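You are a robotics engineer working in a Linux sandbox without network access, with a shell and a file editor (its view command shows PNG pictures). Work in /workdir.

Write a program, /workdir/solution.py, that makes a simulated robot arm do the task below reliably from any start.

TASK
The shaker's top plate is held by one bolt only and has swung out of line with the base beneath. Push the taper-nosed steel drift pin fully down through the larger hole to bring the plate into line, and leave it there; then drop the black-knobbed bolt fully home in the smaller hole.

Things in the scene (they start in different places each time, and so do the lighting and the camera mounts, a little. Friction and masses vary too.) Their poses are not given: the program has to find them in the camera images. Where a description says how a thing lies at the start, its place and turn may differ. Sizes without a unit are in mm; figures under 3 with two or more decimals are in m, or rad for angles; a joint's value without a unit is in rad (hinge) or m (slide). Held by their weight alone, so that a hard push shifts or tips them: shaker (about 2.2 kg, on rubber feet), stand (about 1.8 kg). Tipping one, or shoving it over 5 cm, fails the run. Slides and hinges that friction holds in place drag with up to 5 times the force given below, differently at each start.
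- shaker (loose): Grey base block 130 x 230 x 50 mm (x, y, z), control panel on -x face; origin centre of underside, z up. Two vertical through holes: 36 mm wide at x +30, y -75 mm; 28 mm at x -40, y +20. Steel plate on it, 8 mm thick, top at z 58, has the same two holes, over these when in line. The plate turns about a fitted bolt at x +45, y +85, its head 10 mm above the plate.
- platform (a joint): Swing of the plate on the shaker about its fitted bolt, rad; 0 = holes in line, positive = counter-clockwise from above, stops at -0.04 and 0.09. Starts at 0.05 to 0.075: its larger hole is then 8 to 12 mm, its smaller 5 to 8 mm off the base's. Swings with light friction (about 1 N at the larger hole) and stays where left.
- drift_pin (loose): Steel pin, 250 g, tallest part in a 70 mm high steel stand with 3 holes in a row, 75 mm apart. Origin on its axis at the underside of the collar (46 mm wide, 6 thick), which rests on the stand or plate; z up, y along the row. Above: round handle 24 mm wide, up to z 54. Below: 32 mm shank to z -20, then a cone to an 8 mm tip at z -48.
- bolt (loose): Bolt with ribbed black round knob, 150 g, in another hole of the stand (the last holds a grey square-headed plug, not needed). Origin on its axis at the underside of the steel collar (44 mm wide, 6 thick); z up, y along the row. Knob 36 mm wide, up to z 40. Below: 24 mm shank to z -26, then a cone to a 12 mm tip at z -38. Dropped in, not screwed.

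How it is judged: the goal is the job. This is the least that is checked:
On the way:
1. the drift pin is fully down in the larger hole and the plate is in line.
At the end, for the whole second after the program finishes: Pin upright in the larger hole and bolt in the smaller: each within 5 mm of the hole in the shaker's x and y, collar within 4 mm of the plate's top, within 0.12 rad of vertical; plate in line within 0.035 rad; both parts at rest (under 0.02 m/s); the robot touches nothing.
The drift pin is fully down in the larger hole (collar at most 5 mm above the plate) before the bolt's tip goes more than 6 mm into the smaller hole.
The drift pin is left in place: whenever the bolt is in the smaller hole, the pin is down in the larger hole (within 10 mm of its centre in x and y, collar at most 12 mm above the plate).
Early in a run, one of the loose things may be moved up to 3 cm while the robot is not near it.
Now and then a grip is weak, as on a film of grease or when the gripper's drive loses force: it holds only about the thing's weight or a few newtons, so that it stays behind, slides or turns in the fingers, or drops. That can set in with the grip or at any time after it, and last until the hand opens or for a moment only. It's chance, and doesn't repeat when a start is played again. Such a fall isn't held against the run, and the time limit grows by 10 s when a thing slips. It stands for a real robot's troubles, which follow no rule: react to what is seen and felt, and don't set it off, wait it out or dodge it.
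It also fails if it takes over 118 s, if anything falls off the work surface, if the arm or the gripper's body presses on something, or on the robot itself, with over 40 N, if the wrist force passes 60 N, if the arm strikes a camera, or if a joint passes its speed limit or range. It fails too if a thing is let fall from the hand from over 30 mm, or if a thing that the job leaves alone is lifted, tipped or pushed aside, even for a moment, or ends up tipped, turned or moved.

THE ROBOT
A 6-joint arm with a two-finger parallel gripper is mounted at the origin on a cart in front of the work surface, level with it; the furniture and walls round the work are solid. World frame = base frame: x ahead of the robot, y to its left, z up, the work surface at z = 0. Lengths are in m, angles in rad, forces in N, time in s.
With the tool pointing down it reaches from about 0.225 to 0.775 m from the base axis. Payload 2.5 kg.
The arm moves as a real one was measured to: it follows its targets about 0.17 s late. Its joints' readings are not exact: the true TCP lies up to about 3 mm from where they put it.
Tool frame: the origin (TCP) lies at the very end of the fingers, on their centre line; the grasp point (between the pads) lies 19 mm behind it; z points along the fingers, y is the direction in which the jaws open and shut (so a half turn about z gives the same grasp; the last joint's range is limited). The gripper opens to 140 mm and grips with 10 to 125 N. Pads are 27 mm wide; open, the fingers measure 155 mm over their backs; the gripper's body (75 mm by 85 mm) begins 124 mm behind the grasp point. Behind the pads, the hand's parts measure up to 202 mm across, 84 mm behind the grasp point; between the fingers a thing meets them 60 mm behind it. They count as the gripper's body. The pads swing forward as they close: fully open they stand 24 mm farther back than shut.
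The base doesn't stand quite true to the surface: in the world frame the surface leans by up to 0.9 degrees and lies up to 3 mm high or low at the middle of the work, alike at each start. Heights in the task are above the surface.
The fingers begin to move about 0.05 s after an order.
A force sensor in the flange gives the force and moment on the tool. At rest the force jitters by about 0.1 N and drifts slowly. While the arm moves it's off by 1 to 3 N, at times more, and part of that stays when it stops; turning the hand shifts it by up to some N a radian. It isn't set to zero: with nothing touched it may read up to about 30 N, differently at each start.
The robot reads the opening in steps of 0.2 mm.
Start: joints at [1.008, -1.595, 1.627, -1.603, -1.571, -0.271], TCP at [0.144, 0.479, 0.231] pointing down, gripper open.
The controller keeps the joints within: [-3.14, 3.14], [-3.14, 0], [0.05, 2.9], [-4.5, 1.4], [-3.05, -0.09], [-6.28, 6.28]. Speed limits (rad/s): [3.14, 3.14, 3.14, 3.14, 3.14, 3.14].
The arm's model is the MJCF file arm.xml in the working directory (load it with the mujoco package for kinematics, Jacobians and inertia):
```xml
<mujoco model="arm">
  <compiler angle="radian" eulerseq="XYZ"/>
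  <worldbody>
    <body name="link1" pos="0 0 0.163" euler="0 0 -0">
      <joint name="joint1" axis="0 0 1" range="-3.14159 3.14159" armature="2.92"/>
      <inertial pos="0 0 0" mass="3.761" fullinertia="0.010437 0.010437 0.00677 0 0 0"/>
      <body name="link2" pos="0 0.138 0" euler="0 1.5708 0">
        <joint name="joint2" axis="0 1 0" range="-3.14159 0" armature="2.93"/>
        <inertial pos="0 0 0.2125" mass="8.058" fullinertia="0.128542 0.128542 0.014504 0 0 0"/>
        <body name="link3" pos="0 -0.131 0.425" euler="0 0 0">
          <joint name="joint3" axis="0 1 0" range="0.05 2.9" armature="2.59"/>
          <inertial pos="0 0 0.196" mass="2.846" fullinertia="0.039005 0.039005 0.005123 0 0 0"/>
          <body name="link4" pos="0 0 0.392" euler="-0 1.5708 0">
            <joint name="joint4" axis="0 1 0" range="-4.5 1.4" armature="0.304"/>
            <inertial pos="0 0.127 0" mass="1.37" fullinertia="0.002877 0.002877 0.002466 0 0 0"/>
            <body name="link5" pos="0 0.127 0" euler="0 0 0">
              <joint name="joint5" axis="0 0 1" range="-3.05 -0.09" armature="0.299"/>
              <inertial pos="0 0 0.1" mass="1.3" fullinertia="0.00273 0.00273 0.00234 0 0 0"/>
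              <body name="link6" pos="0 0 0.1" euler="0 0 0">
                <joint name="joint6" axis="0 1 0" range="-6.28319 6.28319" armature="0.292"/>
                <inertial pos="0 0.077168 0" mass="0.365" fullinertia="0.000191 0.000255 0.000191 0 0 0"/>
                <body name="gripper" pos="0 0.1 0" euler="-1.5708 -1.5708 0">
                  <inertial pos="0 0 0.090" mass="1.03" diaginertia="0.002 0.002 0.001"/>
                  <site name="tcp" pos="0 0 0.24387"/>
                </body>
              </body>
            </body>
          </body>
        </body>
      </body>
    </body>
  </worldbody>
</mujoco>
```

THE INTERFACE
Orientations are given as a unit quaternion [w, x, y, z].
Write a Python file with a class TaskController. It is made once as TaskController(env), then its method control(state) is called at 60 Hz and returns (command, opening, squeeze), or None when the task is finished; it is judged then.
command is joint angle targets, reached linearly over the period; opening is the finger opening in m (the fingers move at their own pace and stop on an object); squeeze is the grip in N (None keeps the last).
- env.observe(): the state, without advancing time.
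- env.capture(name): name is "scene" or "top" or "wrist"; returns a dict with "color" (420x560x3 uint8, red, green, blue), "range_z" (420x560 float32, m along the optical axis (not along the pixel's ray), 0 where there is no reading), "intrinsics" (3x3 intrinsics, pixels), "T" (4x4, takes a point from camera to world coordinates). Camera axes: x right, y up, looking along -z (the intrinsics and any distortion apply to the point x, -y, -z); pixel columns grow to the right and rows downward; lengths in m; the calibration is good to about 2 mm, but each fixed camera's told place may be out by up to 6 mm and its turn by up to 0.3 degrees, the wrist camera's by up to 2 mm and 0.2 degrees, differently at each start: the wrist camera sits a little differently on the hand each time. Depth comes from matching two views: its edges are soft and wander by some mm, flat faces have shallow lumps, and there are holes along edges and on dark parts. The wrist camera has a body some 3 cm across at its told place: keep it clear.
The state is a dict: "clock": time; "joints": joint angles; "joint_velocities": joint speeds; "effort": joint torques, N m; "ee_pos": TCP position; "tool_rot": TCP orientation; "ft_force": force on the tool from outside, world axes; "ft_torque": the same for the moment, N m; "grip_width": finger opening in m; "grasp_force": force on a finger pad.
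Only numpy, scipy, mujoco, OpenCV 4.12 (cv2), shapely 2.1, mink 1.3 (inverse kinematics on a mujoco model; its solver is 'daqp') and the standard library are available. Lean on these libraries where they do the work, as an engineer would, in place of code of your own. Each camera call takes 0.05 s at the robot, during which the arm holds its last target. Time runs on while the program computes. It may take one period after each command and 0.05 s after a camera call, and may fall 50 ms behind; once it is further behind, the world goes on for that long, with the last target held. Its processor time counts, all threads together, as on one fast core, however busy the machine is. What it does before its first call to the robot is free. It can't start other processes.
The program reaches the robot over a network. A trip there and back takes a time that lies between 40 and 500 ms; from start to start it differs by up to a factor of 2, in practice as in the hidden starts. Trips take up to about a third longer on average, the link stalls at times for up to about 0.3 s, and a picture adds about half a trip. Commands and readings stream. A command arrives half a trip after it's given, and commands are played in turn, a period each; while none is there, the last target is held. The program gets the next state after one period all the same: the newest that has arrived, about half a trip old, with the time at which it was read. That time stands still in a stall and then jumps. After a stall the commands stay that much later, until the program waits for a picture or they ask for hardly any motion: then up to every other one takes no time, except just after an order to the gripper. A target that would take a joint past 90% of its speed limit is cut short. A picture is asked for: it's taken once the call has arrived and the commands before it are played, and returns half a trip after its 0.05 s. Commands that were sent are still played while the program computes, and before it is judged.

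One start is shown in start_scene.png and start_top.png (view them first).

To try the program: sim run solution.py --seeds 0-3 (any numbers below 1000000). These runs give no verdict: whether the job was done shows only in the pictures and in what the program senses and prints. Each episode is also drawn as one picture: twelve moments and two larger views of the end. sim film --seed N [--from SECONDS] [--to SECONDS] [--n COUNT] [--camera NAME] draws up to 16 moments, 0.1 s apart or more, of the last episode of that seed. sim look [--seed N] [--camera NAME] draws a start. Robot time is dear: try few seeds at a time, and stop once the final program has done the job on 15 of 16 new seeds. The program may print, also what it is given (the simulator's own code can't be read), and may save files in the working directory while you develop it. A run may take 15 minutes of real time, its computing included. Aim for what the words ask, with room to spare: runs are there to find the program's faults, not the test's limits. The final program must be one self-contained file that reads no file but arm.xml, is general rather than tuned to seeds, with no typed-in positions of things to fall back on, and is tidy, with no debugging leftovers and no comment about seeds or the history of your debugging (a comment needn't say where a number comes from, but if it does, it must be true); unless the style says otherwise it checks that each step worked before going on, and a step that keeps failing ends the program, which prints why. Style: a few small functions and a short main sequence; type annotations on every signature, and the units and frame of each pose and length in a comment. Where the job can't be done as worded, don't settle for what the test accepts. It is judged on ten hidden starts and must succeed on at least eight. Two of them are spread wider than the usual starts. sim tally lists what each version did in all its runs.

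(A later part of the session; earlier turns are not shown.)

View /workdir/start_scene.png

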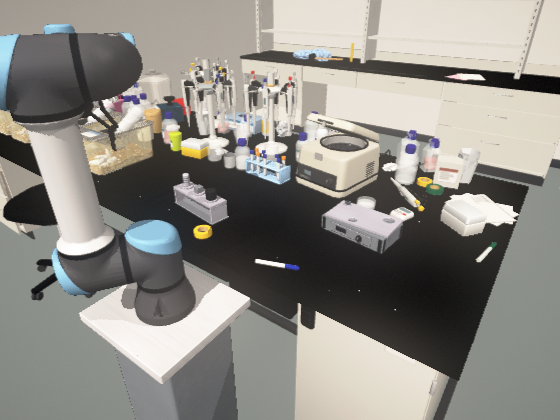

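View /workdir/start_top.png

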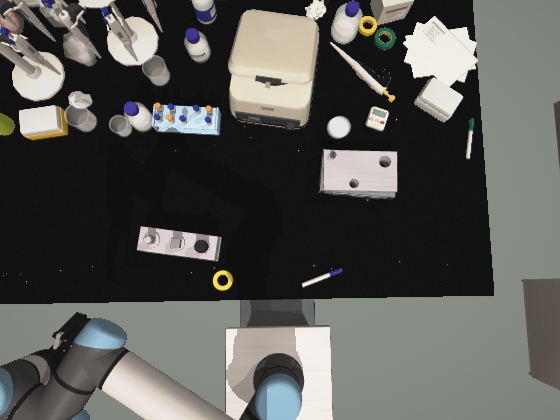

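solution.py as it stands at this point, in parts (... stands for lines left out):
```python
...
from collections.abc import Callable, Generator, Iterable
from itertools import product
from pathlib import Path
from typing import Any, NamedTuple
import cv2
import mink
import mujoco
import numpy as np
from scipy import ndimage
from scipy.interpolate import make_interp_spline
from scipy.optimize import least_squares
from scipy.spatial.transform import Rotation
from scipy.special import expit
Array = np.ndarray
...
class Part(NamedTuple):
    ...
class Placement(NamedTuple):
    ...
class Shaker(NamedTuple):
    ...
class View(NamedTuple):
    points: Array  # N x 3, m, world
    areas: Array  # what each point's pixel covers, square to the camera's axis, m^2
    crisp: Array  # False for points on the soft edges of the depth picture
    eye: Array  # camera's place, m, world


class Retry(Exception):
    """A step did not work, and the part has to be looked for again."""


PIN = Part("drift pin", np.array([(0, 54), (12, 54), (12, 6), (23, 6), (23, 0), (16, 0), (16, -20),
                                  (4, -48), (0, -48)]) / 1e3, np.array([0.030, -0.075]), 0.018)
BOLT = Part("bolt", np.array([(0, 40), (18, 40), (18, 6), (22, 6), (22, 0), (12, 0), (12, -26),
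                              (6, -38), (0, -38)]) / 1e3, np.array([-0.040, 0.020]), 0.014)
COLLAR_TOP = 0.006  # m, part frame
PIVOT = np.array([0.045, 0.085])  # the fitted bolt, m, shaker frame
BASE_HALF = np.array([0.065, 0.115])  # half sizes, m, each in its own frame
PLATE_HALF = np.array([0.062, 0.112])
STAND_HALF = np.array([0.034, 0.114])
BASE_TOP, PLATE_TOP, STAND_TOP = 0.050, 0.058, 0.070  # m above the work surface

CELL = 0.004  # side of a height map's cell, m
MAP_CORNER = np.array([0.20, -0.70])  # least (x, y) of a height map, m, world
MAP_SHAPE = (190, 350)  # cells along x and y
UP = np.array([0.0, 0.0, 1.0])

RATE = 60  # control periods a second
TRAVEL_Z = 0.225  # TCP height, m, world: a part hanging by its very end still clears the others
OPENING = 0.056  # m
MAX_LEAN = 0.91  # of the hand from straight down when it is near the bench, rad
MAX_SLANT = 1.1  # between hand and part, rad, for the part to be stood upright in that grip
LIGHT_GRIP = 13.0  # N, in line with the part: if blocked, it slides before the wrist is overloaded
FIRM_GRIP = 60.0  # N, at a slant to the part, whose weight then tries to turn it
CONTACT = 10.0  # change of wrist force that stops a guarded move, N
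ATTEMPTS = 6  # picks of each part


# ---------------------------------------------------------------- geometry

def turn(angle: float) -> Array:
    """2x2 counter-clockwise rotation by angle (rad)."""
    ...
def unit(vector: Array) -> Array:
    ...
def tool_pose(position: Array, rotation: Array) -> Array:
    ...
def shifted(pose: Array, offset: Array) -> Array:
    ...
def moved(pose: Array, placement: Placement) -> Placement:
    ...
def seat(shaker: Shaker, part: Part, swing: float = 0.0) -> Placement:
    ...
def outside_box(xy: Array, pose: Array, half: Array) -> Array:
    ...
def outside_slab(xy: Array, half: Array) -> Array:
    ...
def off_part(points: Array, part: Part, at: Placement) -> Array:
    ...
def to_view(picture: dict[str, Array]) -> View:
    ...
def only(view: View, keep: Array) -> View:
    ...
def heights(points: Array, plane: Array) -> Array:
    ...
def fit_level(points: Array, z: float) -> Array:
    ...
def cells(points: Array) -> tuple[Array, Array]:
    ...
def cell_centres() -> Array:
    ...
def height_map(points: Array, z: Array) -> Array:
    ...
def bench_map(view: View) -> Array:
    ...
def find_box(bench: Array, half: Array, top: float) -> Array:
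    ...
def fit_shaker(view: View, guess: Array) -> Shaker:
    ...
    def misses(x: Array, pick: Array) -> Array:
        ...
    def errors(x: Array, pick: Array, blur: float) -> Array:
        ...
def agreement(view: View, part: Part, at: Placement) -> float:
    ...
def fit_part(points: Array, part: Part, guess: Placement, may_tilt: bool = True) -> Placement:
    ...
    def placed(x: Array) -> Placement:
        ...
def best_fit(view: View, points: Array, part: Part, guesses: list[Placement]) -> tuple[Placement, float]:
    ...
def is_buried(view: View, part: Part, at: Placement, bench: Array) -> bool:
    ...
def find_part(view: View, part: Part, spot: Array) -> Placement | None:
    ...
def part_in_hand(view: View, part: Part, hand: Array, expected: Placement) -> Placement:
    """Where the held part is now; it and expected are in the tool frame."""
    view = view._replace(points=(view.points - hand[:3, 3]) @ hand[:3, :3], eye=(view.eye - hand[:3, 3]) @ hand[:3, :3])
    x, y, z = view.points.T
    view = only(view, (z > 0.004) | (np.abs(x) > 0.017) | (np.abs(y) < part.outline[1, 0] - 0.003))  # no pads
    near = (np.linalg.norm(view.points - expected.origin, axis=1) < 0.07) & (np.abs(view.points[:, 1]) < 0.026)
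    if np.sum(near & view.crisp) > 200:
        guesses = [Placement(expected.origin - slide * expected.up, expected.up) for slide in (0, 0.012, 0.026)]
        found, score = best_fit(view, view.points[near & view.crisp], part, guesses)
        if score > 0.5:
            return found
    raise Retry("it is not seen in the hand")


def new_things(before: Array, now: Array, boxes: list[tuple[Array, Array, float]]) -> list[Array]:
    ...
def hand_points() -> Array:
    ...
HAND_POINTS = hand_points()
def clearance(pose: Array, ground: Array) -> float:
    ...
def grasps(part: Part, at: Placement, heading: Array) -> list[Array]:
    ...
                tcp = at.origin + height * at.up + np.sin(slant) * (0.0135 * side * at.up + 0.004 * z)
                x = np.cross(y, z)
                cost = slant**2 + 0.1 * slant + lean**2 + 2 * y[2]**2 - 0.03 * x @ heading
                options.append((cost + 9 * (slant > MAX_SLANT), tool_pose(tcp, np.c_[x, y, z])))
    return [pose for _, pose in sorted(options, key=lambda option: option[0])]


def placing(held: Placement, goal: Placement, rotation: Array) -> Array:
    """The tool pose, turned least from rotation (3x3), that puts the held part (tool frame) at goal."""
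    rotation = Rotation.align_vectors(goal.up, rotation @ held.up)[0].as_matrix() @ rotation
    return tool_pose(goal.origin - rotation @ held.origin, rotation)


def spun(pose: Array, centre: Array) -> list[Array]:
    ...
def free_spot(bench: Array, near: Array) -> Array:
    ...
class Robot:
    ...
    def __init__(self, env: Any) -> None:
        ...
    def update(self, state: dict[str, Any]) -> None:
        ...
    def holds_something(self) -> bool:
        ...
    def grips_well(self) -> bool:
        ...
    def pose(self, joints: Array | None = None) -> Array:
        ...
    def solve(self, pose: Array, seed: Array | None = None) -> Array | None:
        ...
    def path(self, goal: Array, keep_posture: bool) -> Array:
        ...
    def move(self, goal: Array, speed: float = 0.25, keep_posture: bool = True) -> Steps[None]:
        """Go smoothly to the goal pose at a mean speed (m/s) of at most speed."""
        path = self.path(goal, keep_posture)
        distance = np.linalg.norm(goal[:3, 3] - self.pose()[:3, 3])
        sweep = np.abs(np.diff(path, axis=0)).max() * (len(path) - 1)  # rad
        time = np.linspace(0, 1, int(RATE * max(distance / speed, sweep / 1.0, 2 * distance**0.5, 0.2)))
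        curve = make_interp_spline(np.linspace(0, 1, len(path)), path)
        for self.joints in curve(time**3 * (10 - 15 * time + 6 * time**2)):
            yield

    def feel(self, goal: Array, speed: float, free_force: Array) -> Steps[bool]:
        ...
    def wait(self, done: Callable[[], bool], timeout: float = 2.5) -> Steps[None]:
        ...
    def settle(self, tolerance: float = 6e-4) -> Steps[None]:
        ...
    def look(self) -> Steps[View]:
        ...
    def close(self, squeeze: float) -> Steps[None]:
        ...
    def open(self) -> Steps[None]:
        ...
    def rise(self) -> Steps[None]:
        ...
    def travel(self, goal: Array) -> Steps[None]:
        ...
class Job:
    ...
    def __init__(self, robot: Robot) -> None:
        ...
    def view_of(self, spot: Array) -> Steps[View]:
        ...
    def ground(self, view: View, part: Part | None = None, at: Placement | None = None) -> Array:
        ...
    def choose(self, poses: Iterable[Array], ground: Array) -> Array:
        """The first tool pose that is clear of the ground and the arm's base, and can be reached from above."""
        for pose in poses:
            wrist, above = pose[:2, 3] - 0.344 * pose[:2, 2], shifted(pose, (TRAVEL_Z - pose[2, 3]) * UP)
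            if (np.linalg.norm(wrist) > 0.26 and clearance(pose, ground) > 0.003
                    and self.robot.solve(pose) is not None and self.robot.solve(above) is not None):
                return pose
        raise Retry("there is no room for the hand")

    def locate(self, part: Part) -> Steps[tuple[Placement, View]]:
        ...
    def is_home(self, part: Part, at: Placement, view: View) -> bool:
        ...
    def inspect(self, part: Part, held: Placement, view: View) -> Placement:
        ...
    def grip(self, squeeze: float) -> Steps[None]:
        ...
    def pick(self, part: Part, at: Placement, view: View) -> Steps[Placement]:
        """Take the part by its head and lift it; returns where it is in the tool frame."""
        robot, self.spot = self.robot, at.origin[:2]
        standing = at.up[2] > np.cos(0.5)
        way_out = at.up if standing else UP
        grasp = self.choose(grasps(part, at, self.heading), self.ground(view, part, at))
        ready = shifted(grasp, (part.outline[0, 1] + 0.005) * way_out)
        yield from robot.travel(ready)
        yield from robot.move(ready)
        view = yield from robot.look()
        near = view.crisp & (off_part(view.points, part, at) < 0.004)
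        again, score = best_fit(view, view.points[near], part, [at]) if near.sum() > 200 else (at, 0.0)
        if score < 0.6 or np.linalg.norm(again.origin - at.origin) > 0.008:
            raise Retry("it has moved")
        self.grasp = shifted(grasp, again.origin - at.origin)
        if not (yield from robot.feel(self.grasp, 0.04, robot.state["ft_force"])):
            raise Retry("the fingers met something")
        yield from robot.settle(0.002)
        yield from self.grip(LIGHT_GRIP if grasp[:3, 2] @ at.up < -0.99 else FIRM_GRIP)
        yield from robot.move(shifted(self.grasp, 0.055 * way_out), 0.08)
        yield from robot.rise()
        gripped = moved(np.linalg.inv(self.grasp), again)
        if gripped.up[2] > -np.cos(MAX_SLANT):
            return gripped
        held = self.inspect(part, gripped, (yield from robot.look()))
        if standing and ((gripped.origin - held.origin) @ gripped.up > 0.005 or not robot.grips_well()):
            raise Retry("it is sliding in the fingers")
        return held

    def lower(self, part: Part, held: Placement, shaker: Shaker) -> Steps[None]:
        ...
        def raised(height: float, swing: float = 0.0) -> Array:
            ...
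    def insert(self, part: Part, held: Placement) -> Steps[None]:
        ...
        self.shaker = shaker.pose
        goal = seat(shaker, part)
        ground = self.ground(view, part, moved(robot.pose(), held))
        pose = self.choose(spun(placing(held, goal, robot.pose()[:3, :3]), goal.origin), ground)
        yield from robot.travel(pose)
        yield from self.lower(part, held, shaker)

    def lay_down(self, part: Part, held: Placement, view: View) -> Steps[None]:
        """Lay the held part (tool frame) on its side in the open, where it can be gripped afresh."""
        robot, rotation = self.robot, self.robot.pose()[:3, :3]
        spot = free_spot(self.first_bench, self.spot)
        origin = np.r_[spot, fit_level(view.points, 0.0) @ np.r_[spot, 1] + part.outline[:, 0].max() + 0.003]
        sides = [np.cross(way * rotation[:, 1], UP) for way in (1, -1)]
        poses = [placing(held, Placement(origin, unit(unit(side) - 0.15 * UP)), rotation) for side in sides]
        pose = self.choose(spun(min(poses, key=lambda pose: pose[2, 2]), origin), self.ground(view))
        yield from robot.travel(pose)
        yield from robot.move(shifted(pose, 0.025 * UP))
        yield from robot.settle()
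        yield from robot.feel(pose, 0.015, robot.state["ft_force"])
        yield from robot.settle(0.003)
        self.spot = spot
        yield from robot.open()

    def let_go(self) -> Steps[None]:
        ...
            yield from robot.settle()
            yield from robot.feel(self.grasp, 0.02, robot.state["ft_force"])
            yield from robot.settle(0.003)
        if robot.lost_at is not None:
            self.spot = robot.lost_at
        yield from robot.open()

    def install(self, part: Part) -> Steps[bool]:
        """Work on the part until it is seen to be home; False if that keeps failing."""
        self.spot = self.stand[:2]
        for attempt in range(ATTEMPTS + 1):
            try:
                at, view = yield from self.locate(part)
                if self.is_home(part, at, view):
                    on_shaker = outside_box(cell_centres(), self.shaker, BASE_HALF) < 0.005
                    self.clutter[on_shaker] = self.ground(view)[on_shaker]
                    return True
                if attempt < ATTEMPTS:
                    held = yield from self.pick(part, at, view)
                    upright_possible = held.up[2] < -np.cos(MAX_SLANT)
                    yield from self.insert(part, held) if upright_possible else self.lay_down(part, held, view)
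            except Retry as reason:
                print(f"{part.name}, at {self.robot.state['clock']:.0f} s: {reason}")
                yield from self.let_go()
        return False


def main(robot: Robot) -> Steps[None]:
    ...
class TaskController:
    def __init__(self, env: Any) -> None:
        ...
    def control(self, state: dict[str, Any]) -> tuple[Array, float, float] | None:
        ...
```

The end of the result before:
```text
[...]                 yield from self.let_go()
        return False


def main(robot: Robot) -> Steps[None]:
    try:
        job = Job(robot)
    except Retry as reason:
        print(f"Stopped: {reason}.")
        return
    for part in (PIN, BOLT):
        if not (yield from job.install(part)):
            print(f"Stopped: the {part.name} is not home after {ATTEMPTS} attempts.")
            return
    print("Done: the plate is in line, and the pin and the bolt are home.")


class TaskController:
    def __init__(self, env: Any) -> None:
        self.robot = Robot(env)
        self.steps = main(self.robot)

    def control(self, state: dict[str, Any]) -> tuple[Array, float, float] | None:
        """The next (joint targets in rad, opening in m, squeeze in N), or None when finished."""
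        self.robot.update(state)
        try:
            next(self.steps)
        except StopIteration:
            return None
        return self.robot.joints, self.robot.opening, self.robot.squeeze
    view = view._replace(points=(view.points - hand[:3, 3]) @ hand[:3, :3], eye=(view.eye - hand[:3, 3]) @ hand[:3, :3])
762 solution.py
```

```bash
cd /workdir; python - <<'E'
s=open('solution.py').read()
def rep(a,b):
    global s
    assert s.count(a)==1,a
    s=s.replace(a,b)
def between(a,b,t):
    global s
    i=s.index(a);j=s.index(b,i); s=s[:i]+t+s[j:]
rep("CONTACT = 10.0  # change of wrist force that stops a guarded move, N","CONTACT = 15.0  # change of wrist force that stops a guarded move, N; more than the plate's drag makes")
rep('''held: Placement, view: View) -> Steps[None]:
        """Lay the held part (tool frame) on its side in the open, where it can be gripped afresh."""''','''held: Placement, was_at: Placement, view: View) -> Steps[None]:
        """Lay the held part (tool frame) on its side in the open, where it can be gripped afresh."""''')
rep('''        pose = self.choose(spun(min(poses, key=lambda pose: pose[2, 2]), origin), self.ground(view))
''','''        steepest = min(poses, key=lambda pose: pose[2, 2])
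        pose = self.choose(spun(steepest, origin), self.ground(view, part, was_at))
''')
between("    def install(","class TaskController",'''    def install(self, part: Part) -> Steps[None]:
        """Work on the part until it is seen to be home."""
        self.spot, trouble = self.stand[:2], "it does not come to rest in its hole"
        for attempt in range(ATTEMPTS + 1):
            try:
                at, view = yield from self.locate(part)
                if self.is_home(part, at, view):
                    on_shaker = outside_box(cell_centres(), self.shaker, BASE_HALF) < 0.005
                    self.clutter[on_shaker] = self.ground(view)[on_shaker]
                    return
                if attempt < ATTEMPTS:
                    held = yield from self.pick(part, at, view)
                    yield from self.insert(part, held) if can_stand(held) else self.lay_down(part, held, at, view)
            except StepFailed as reason:
                trouble = str(reason)
                print(f"{part.name}, at {self.robot.state['clock']:.0f} s: {trouble}")
                yield from self.let_go()
        raise StepFailed(f"the {part.name} is not home after {ATTEMPTS} attempts: {trouble}")


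def main(robot: Robot) -> Steps[None]:
    try:
        job = Job(robot)
        yield from job.install(PIN)
        yield from job.install(BOLT)
        print("Done: the plate is in line, and the pin and the bolt are home.")
    except StepFailed as reason:
        print(f"Stopped: {reason}.")


''')
s=s.replace("Retry","StepFailed")
rep('"""A step did not work, and the part has to be looked for again."""','"""A step did not work; the message says why."""')
rep("if gripped.up[2] > -np.cos(MAX_SLANT):","if not can_stand(gripped):")
rep("def placing(",'''def can_stand(held: Placement) -> bool:
    """Whether a part held so (tool frame) can be stood upright in a hole."""
    return -held.up[2] > np.cos(MAX_SLANT)


def placing(''')
rep("    view = view._replace(points=(view.points - hand[:3, 3]) @ hand[:3, :3], eye=(view.eye - hand[:3, 3]) @ hand[:3, :3])\n",
"    tcp, rotation = hand[:3, 3], hand[:3, :3]\n    view = view._replace(points=(view.points - tcp) @ rotation, eye=(view.eye - tcp) @ rotation)\n")
rep('"""Take the part by its head and lift it;','"""Take the part, by its head if there is room, and lift it;')
rep("wrist, above = pose[:2, 3] - 0.344 * pose[:2, 2], shifted","wrist, above = pose[:2, 3] - WRIST_TO_TCP * pose[:2, 2], shifted")
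rep("OPENING = 0.056","WRIST_TO_TCP = 0.344  # m, along the tool's z\nOPENING = 0.056")
rep("ATTEMPTS = 6  # picks of each part","ATTEMPTS = 6  # for each part")
rep("sweep / 1.0, 2 * distance**0.5, 0.2)))","sweep / JOINT_SPEED, 2 * distance**0.5, 0.2)))")
rep("TRAVEL_Z = 0.225","JOINT_SPEED = 1.0  # greatest mean over a move, rad/s\nTRAVEL_Z = 0.225")
rep("a part hanging by its very end still clears the others","a part that slides in the fingers still clears the others")
open('solution.py','w').write(s)
E
cat solution.py dev/wrap.py dev/flip.py > dbg.py; sim run dbg.py --seeds 17; sed -n '1,/^# -.*the robot/p' solution.py
```

```text
seed 17: ran (69.28 s, 2.12 s of it while the program computed)
  peaks (forces smoothed over 0.04 s; joint_speed as a share of its limit): {'wrist_N': 26.91, 'joint_speed': 0.56}
  printed:
      5.1 fit bolt [ 504.  -200.2   59.8] [ -0.1   0.9 100. ] 0.73
      5.1 fit bolt [ 510.8 -276.3   72.5] [ -0.1   0.9 100. ] 0.99
      7.7 fit bolt [ 510.9 -274.4   72.5] [ -0.1   0.9 100. ] 1.00
      9.9 grip True [ 510.9 -274.3   84.6] 35.0 14.5
     12.5 fit bolt [-1.   0.4 12.1] [   0.   -0. -100.] 1.00
     18.1 fit bolt [421.9   0.7  21.7] [  4.2  99.  -13.2] 0.99
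     20.7 fit bolt [422.4  -0.2  23.1] [  4.2  99.  -13.2] 1.00
     22.9 grip True [421.9 -10.9  22.5] 20.2 48.9
    STAGED  28.9
     32.0 fit bolt [420.5 -32.2  39.4] [   0.8    0.5 -100. ] 1.00
     35.2 fit bolt [421.4 -33.   38.6] [   0.8    0.5 -100. ] 1.00
     37.4 grip True [420.9 -35.1  49.3] 20.2 49.4
     47.1 fit bolt [418.7 -34.2  22.2] [ 28.7  95.  -12.3] 1.00
     50.5 fit bolt [420.5 -34.1  21. ] [ 28.7  95.  -12.3] 0.99
     52.7 grip True [426.2 -15.8  16.7] 31.8 62.0
     55.5 fit bolt [-15.3  -0.1  13. ] [ 70.7  -0.  -70.7] 1.00
     57.8 fit bolt [-15.6  -0.6  13.1] [ 70.7  -0.  -70.7] 1.00
     57.8 fit_shaker [561.4 167.1 -71.2] 0.051
     60.3 fit bolt [-15.9  -0.8  12.8] [ 70.7  -0.  -70.7] 1.00
     60.3 fit_shaker [560.1 167.9 -81.6] 0.059
     67.6 fit bolt [523.8 189.5  56.1] [ -0.2   1.2 100. ] 1.00
     67.6 fit_shaker [561.  166.8 -76.3] 0.002
    bolt: [ 1.1 -0.4  0.1] mm from its seat, plate at 0.002 rad
    None
    /workdir/data/r354876.pkl
seed 17 drawn, picture: /workdir/pics/film_26_17.png
1 run
"""Line up the shaker's plate with the drift pin, then drop the bolt home.

Lengths are in m, angles in rad, forces in N, times in s. Points and poses are in the world
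(robot base) frame unless a comment says otherwise. A tool pose is a 4x4 tool-to-world matrix.
"""
from collections.abc import Callable, Generator, Iterable
from itertools import product
from pathlib import Path
from typing import Any, NamedTuple

import cv2
import mink
import mujoco
import numpy as np
from scipy import ndimage
from scipy.interpolate import make_interp_spline
from scipy.optimize import least_squares
from scipy.spatial.transform import Rotation
from scipy.special import expit

Array = np.ndarray
type Steps[T] = Generator[None, None, T]  # an action: yields once a control period, returns a T


class Part(NamedTuple):
    """A turned part. Its frame: origin on the axis under the collar, z towards the head."""
    name: str
    outline: Array  # (radius, z) corners from the head's top to the tip, m, part frame
    hole: Array  # centre of the hole it goes in, (x, y), m, shaker frame
    hole_radius: float  # m


class Placement(NamedTuple):
    """Where a part is; world frame, or tool frame for a part in the hand."""
    origin: Array  # m
    up: Array  # unit vector from the tip to the head


class Shaker(NamedTuple):
    pose: Array  # base's (x, y, yaw), m and rad, world
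    swing: float  # plate's turn from in line, rad
    top: Array  # plate's top, z = top @ (x, y, 1), m, world


class View(NamedTuple):
    points: Array  # N x 3, m, world
    areas: Array  # what each point's pixel covers, square to the camera's axis, m^2
    crisp: Array  # False for points on the soft edges of the depth picture
    eye: Array  # camera's place, m, world


class StepFailed(Exception):
    """A step did not work; the message says why."""


PIN = Part("drift pin", np.array([(0, 54), (12, 54), (12, 6), (23, 6), (23, 0), (16, 0), (16, -20),
                                  (4, -48), (0, -48)]) / 1e3, np.array([0.030, -0.075]), 0.018)
BOLT = Part("bolt", np.array([(0, 40), (18, 40), (18, 6), (22, 6), (22, 0), (12, 0), (12, -26),
                              (6, -38), (0, -38)]) / 1e3, np.array([-0.040, 0.020]), 0.014)
COLLAR_TOP = 0.006  # m, part frame
PIVOT = np.array([0.045, 0.085])  # the fitted bolt, m, shaker frame
BASE_HALF = np.array([0.065, 0.115])  # half sizes, m, each in its own frame
PLATE_HALF = np.array([0.062, 0.112])
STAND_HALF = np.array([0.034, 0.114])
BASE_TOP, PLATE_TOP, STAND_TOP = 0.050, 0.058, 0.070  # m above the work surface

CELL = 0.004  # side of a height map's cell, m
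MAP_CORNER = np.array([0.20, -0.70])  # least (x, y) of a height map, m, world
MAP_SHAPE = (190, 350)  # cells along x and y
UP = np.array([0.0, 0.0, 1.0])

RATE = 60  # control periods a second
JOINT_SPEED = 1.0  # greatest mean over a move, rad/s
TRAVEL_Z = 0.225  # TCP height, m, world: a part that slides in the fingers still clears the others
WRIST_TO_TCP = 0.344  # m, along the tool's z
OPENING = 0.056  # m
MAX_LEAN = 0.91  # of the hand from straight down when it is near the bench, rad
MAX_SLANT = 1.1  # between hand and part, rad, for the part to be stood upright in that grip
LIGHT_GRIP = 13.0  # N, in line with the part: if blocked, it slides before the wrist is overloaded
FIRM_GRIP = 60.0  # N, at a slant to the part, whose weight then tries to turn it
CONTACT = 15.0  # change of wrist force that stops a guarded move, N; more than the plate's drag makes
ATTEMPTS = 6  # for each part


# ---------------------------------------------------------------- geometry

def turn(angle: float) -> Array:
    """2x2 counter-clockwise rotation by angle (rad)."""
    return np.array([[np.cos(angle), -np.sin(angle)], [np.sin(angle), np.cos(angle)]])


def unit(vector: Array) -> Array:
    return vector / np.linalg.norm(vector)


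def tool_pose(position: Array, rotation: Array) -> Array:
    """Pose from a TCP position (m, world) and a 3x3 tool-to-world rotation."""
    return np.block([[rotation, position[:, None]], [np.zeros((1, 3)), np.ones((1, 1))]])


def shifted(pose: Array, offset: Array) -> Array:
    """The pose moved by offset (m, world)."""
    return tool_pose(pose[:3, 3] + offset, pose[:3, :3])


def moved(pose: Array, placement: Placement) -> Placement:
    """The placement taken through a 4x4 change of frame."""
    return Placement(pose[:3, :3] @ placement.origin + pose[:3, 3], pose[:3, :3] @ placement.up)


def seat(shaker: Shaker, part: Part, swing: float = 0.0) -> Placement:
    """The part resting in its hole in the plate, were that swung by swing (rad)."""
    xy = shaker.pose[:2] + turn(shaker.pose[2]) @ (PIVOT + turn(swing) @ (part.hole - PIVOT))
    return Placement(np.r_[xy, shaker.top @ np.r_[xy, 1]], unit(np.r_[-shaker.top[:2], 1]))


def outside_box(xy: Array, pose: Array, half: Array) -> Array:
    """How far (m) points lie outside a rectangle at pose (x, y, yaw); negative inside."""
    return (np.abs((xy - pose[:2]) @ turn(pose[2])) - half).max(axis=-1)


def outside_slab(xy: Array, half: Array) -> Array:
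    """How far (m) points, in its own frame, lie off a slab that has the shaker's two holes."""
    holes = [part.hole_radius - np.linalg.norm(xy - part.hole, axis=1) for part in (PIN, BOLT)]
    return np.max([outside_box(xy, np.zeros(3), half), *holes], axis=0)


def off_part(points: Array, part: Part, at: Placement) -> Array:
    """Distance (m) of each point from the part's surface."""
    z = (points - at.origin) @ at.up
    radius = np.linalg.norm(points - at.origin - z[:, None] * at.up, axis=1)
    (r0, z0), (dr, dz) = part.outline[:-1].T[..., None], np.diff(part.outline, axis=0).T[..., None]
    along = np.clip(((radius - r0) * dr + (z - z0) * dz) / (dr**2 + dz**2), 0, 1)
    return np.sqrt(((radius - r0 - along * dr)**2 + (z - z0 - along * dz)**2).min(axis=0))


# ---------------------------------------------------------------- vision

def to_view(picture: dict[str, Array]) -> View:
    depth, (fx, _, cx, _, fy, cy) = picture["range_z"], picture["intrinsics"].flat[:6]
    rows, cols = np.nonzero(depth)
    z, to_world = depth[rows, cols], picture["T"]
    points = np.c_[(cols - cx) / fx * z, (cy - rows) / fy * z, -z] @ to_world[:3, :3].T
    kernel = np.ones((3, 3), np.uint8)
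    spread = cv2.dilate(depth, kernel) - cv2.erode(np.where(depth > 0, depth, np.float32(9)), kernel)
    return View(points + to_world[:3, 3], z**2 / (fx * fy), spread[rows, cols] < 8 * z / fx,
                to_world[:3, 3])


def only(view: View, keep: Array) -> View:
    return View(view.points[keep], view.areas[keep], view.crisp[keep], view.eye)


def heights(points: Array, plane: Array) -> Array:
    """Height (m) of points above the plane z = plane @ (x, y, 1)."""
    return points[..., 2] - points[..., :2] @ plane[:2] - plane[2]


def fit_level(points: Array, z: float) -> Array:
    """The nearly level plane that most of the points near height z (m, world) lie on."""
    points = points[np.abs(points[:, 2] - z) < 0.02][::5]
    if len(points) < 200:
        raise StepFailed("a surface is not in the picture")
    plane = np.array([0, 0, np.median(points[:, 2])])
    for tolerance in (0.006, 0.004, 0.002, 0.0015):  # m
        near = points[np.abs(heights(points, plane)) < tolerance]
        plane = np.linalg.lstsq(np.c_[near[:, :2], np.ones(len(near))], near[:, 2])[0]
    return plane


def cells(points: Array) -> tuple[Array, Array]:
    """Height map indices of points; those beyond the map go to its border."""
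    index = np.clip((points[:, :2] - MAP_CORNER) / CELL, 0, np.array(MAP_SHAPE) - 1).astype(int)
    return index[:, 0], index[:, 1]


def cell_centres() -> Array:
    """(x, y) of every cell of a height map, m, world."""
    return MAP_CORNER + (np.moveaxis(np.indices(MAP_SHAPE), 0, -1) + 0.5) * CELL


def height_map(points: Array, z: Array) -> Array:
    """The greatest z (m) of the points in each cell; -inf where there are none."""
    grid = np.full(MAP_SHAPE, -np.inf)
    np.maximum.at(grid, cells(points), z)
    return grid


def bench_map(view: View) -> Array:
    """Height map above the work surface from the top camera, gaps filled from the nearest cell."""
    points = view.points[(view.points[:, 0] > MAP_CORNER[0]) & (view.points[:, 2] < 0.4)]
    grid = height_map(points, heights(points, fit_level(points, 0.0)))
    nearest = ndimage.distance_transform_edt(np.isinf(grid), return_distances=False, return_indices=True)
    return grid[tuple(nearest)]


def find_box(bench: Array, half: Array, top: float) -> Array:
    """(x, y, yaw) of a free-standing box of these half sizes and height (m), yaw within a quarter turn."""
    lid = (np.abs(bench - top) < 0.008) + 0.5 * ((bench >= top + 0.008) & (bench < top + 0.06))
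    lid, low = lid.astype(np.float32), (bench < 0.03).astype(np.float32)
    offsets = (np.moveaxis(np.indices((81, 81)), 0, -1) - 40) * CELL
    best, pose = 0.0, np.zeros(3)
    for yaw in np.arange(-np.pi / 2, np.pi / 2, 0.05):
        outside = outside_box(offsets, np.array([0, 0, yaw]), half)
        inner, rim = outside < -0.002, (outside > 0.006) & (outside < 0.02)
        score = cv2.filter2D(lid, -1, inner / inner.sum()) * cv2.filter2D(low, -1, rim / rim.sum())
        if score.max() > best:
            best, pose = score.max(), np.r_[cell_centres().reshape(-1, 2)[score.argmax()], yaw]
    if best < 0.45:
        raise StepFailed(f"no box {top * 1e3:.0f} mm high is seen on the bench")
    return pose


def fit_shaker(view: View, guess: Array) -> Shaker:
    """Fit the plate's and the base's edges and holes, starting from the base's rough (x, y, yaw)."""
    outside = outside_box(view.points[:, :2], guess, BASE_HALF)
    top = fit_level(view.points[outside < -0.01], PLATE_TOP)
    points = view.points[(outside < 0.06) & (heights(view.points, top) < 0.003)]
    height, eye_height, step = heights(points, top), heights(view.eye, top), PLATE_TOP - BASE_TOP
    rays = (points[:, :2] - view.eye[:2]) / (eye_height - height)[:, None]
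    seen = np.clip(-height / step, 0, 2)  # 0 on the plate, 1 on the base, 2 past both

    def misses(x: Array, pick: Array) -> Array:
        """By how much (m) the picked rays miss the plate and the base, for x = (x, y, yaw, swing)."""
        plate, base = ((view.eye[:2] + rays[pick] * (eye_height + depth * step) - x[:2]) @ turn(x[2])
                       for depth in (0.5, 1.5))
        return np.array([outside_slab((plate - PIVOT) @ turn(x[3]) + PIVOT, PLATE_HALF),
                         outside_slab(base, BASE_HALF)])

    def errors(x: Array, pick: Array, blur: float) -> Array:
        past_plate, past_base = expit(misses(x, pick) / blur)
        return np.r_[past_plate * (1 + past_base) - seen[pick], 3000 * blur * (x[3] - 0.04)]

    x = np.r_[guess, 0.04]
    for blur, stride in ((0.008, 61), (0.0025, 17), (0.0007, 3)):  # m, pixels
        pick = np.arange(0, len(points), stride)
        pick = pick[np.abs(misses(x, pick)).min(axis=0) < 6 * blur]
        fit = least_squares(errors, x, x_scale=[1, 1, 10, 10], max_nfev=10, args=(pick, blur))
        x = fit.x
    if len(pick) < 500 or np.std(fit.fun) > 0.4:
        raise StepFailed("the shaker's outline does not fit the picture")
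    return Shaker(x[:3], x[3], top)


def agreement(view: View, part: Part, at: Placement) -> float:
    """Of the camera's rays that would hit the part there, the share that end on it, less the share
    that pass through it."""
    rays = view.points - view.eye
    rays /= np.linalg.norm(rays, axis=1, keepdims=True)
    towards = at.origin - view.eye
    near = np.flatnonzero(view.crisp & (towards @ towards - (rays @ towards)**2 < 0.057**2))[::5]
    ends = view.eye + rays[near] * (np.linalg.norm(towards) - 0.06)
    for _ in range(16):  # step along each ray by its distance from the part
        gap = off_part(ends, part, at)
        ends += rays[near] * gap[:, None]
    hits, ends = near[gap < 0.0003], ends[gap < 0.0003]
    on_it = off_part(view.points[hits], part, at) < 0.0025
    through = ~on_it & (np.sum((view.points[hits] - ends) * rays[hits], axis=1) > 0)
    return (on_it.sum() - through.sum()) / max(len(hits), 80)


def fit_part(points: Array, part: Part, guess: Placement, may_tilt: bool = True) -> Placement:
    """The placement near guess that puts the part's surface through most of the points."""
    points, sideways = points[::len(points) // 700 + 1], np.linalg.svd(guess.up[None])[2][1:]

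    def placed(x: Array) -> Placement:
        return Placement(guess.origin + x[:3], unit(guess.up + 30 * x[3:] @ sideways) if may_tilt else guess.up)

    x = np.zeros(5 if may_tilt else 3)
    for scale in (0.004, 0.001):  # m
        x = least_squares(lambda x: off_part(points, part, placed(x)), x, loss="cauchy", f_scale=scale,
                          x_scale=0.01, max_nfev=12, ftol=1e-3).x
    return placed(x)


def best_fit(view: View, points: Array, part: Part, guesses: list[Placement]) -> tuple[Placement, float]:
    """The fit to the points that agrees best with the view, and that agreement. A tilt from the first
    guess that is too small to be measured is taken as none."""
    best = max((fit_part(points, part, guess) for guess in guesses), key=lambda at: agreement(view, part, at))
    if best.up @ guesses[0].up > np.cos(0.07):
        best = fit_part(points, part, Placement(best.origin, guesses[0].up), may_tilt=False)
    return best, agreement(view, part, best)


def is_buried(view: View, part: Part, at: Placement, bench: Array) -> bool:
    """Whether a part there would reach into the bench (a plane) or have its collar sunk in what is round it."""
    ends = at.origin + part.outline[[0, -1], 1:] * at.up
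    ring = view.points[np.abs(np.linalg.norm(view.points[:, :2] - at.origin[:2], axis=1) - 0.029) < 0.003]
    return heights(ends, bench).min() < -0.004 or np.sum(ring[:, 2] > at.origin[2] + 0.005) > 0.7 * len(ring)


def find_part(view: View, part: Part, spot: Array) -> Placement | None:
    """The part, standing or lying, among the things near spot ((x, y), m, world)."""
    bench = fit_level(view.points, 0.0)
    view = only(view, view.points[:, 2] < TRAVEL_Z - 0.02)  # not the fingers
    height, normal = heights(view.points, bench), unit(np.r_[-bench[:2], 1])
    off_tops = np.abs(height[:, None] - [BASE_TOP, PLATE_TOP, STAND_TOP]).min(axis=1) > 0.003
    near = np.linalg.norm(view.points[:, :2] - spot, axis=1) < 0.19
    things = only(view, view.crisp & near & off_tops & (height > 0.006) & (height < 0.17))
    cover = np.zeros(MAP_SHAPE)
    np.add.at(cover, cells(things.points), things.areas)
    solid = ndimage.binary_opening(ndimage.binary_closing(cover > 0.3 * CELL**2))
    labels = ndimage.grey_dilation(ndimage.label(solid)[0], 3)[cells(things.points)]
    best, best_score = None, 0.84
    for label in np.unique(labels[labels > 0]):
        if not 0.0006 < things.areas[labels == label].sum() < 0.006:  # m^2
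            continue
        blob = things.points[labels == label]
        peak = blob[blob[:, 2] > np.percentile(blob[:, 2], 97) - 0.004].mean(axis=0)
        length = np.linalg.eigh(np.cov(blob.T))[1][:, -1]
        guesses = [Placement(peak - part.outline[0, 1] * normal, normal)]
        guesses += [Placement(blob.mean(axis=0) - 0.012 * UP, way * length) for way in (1, -1)]
        found, score = best_fit(view, blob, part, guesses)
        if score > best_score and not is_buried(view, part, found, bench):
            best, best_score = found, score
    return best


def part_in_hand(view: View, part: Part, hand: Array, expected: Placement) -> Placement:
    """Where the held part is now; it and expected are in the tool frame."""
    tcp, rotation = hand[:3, 3], hand[:3, :3]
    view = view._replace(points=(view.points - tcp) @ rotation, eye=(view.eye - tcp) @ rotation)
    x, y, z = view.points.T
    view = only(view, (z > 0.004) | (np.abs(x) > 0.017) | (np.abs(y) < part.outline[1, 0] - 0.003))  # no pads
    near = (np.linalg.norm(view.points - expected.origin, axis=1) < 0.07) & (np.abs(view.points[:, 1]) < 0.026)
    if np.sum(near & view.crisp) > 200:
        guesses = [Placement(expected.origin - slide * expected.up, expected.up) for slide in (0, 0.012, 0.026)]
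        found, score = best_fit(view, view.points[near & view.crisp], part, guesses)
        if score > 0.5:
            return found
    raise StepFailed("it is not seen in the hand")


def new_things(before: Array, now: Array, boxes: list[tuple[Array, Array, float]]) -> list[Array]:
    """(x, y) of what has turned up between two bench maps; boxes are (pose, half sizes, height)."""
    ground = ndimage.maximum_filter(before, 3).clip(min=0)
    for pose, half, top in boxes:
        ground[outside_box(cell_centres(), pose, half) < 0.008] = top
    labels, count = ndimage.label(ndimage.binary_opening((now - ground > 0.012) & (now < 0.14)))
    blobs = [cell_centres()[labels == label] for label in range(1, count + 1)]
    return [blob.mean(axis=0) for blob in sorted(blobs, key=len, reverse=True) if 40 < len(blob) < 450]


# ---------------------------------------------------------------- choosing hand poses

def hand_points() -> Array:
    """Points (m, tool frame) that fill the open hand, the wrist camera and the wrist."""
    jaw = round(OPENING * 500)
    boxes = [((-14, 14), (16, jaw), (-3, -1)),  # (x, y, z) ranges, mm, mirrored in y; first the pads' sweep
             ((-14, 14), (jaw, jaw + 12), (-15, -3)), ((-14, 14), (jaw, jaw + 24), (-35, -15)),
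             ((-14, 14), (jaw, jaw + 40), (-44, -35)), ((-19, 19), (jaw, jaw + 52), (-140, -44)),
             ((-45, 45), (0, 45), (-390, -140)), ((62, 100), (0, 36), (-245, -205))]
    half = np.vstack([np.stack(np.meshgrid(*(np.linspace(a, b, (b - a) // 9 + 2) for a, b in box)), -1)
                      .reshape(-1, 3) for box in boxes]) / 1e3
    return np.vstack([half, half * [1, -1, 1]])


HAND_POINTS = hand_points()


def clearance(pose: Array, ground: Array) -> float:
    """Least height (m) of the open hand at pose above the ground, a height map in world z."""
    points = HAND_POINTS @ pose[:3, :3].T + pose[:3, 3]
    return (points[:, 2] - ground[cells(points)]).min()


def grasps(part: Part, at: Placement, heading: Array) -> list[Array]:
    """Tool poses with the jaws across the part's head or shank. Best first: the hand in line with
    the part, upright, and with its x along heading (a unit vector, world)."""
    across = unit(np.cross(at.up, UP if abs(at.up[2]) < 0.9 else heading))
    # A hold: slant between hand and part (rad), the pads' limit in z (m, part frame), side of the collar.
    holds = [(slant, COLLAR_TOP + 0.006, 1) for slant in np.radians([0, 20, 35, 45, 55, 60, 85, 100])]
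    holds += [(slant, z, -1) for slant in np.radians([90, 110, 135]) for z in (-0.003, -0.008)]
    options = []
    for y in Rotation.from_rotvec(np.outer(np.radians(np.arange(0, 360, 10)), at.up)).apply(across):
        for (slant, height, side), way in product(holds, (1, -1)):
            z = way * np.sin(slant) * np.cross(at.up, y) - np.cos(slant) * at.up
            lean = np.arccos(np.clip(-z[2], -1, 1))
            if lean < MAX_LEAN:  # at a slant the pad's corner, 13.5 mm out, has to clear the collar
                tcp = at.origin + height * at.up + np.sin(slant) * (0.0135 * side * at.up + 0.004 * z)
                x = np.cross(y, z)
                cost = slant**2 + 0.1 * slant + lean**2 + 2 * y[2]**2 - 0.03 * x @ heading
                options.append((cost + 9 * (slant > MAX_SLANT), tool_pose(tcp, np.c_[x, y, z])))
    return [pose for _, pose in sorted(options, key=lambda option: option[0])]


def can_stand(held: Placement) -> bool:
    """Whether a part held so (tool frame) can be stood upright in a hole."""
    return -held.up[2] > np.cos(MAX_SLANT)


def placing(held: Placement, goal: Placement, rotation: Array) -> Array:
    """The tool pose, turned least from rotation (3x3), that puts the held part (tool frame) at goal."""
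    rotation = Rotation.align_vectors(goal.up, rotation @ held.up)[0].as_matrix() @ rotation
    return tool_pose(goal.origin - rotation @ held.origin, rotation)


def spun(pose: Array, centre: Array) -> list[Array]:
    """The pose turned all the way round the vertical through centre (m, world), least turned first."""
    spins = Rotation.from_rotvec(np.outer(np.radians(sorted(range(-180, 180, 15), key=abs)), UP))
    return [tool_pose(centre + spin @ (pose[:3, 3] - centre), spin @ pose[:3, :3]) for spin in spins.as_matrix()]


def free_spot(bench: Array, near: Array) -> Array:
    """(x, y) of an open patch of the bench, in easy reach and close to near ((x, y), m, world)."""
    room = ndimage.distance_transform_edt(ndimage.median_filter(np.abs(bench), 3) < 0.008) * CELL
    centres = cell_centres()
    merit = room.clip(max=0.15) - 0.05 * np.linalg.norm(centres - near, axis=-1)
    merit[np.abs(np.linalg.norm(centres, axis=-1) - 0.52) > 0.1] = -np.inf
    return centres.reshape(-1, 2)[merit.argmax()]


# ---------------------------------------------------------------- the robot
```

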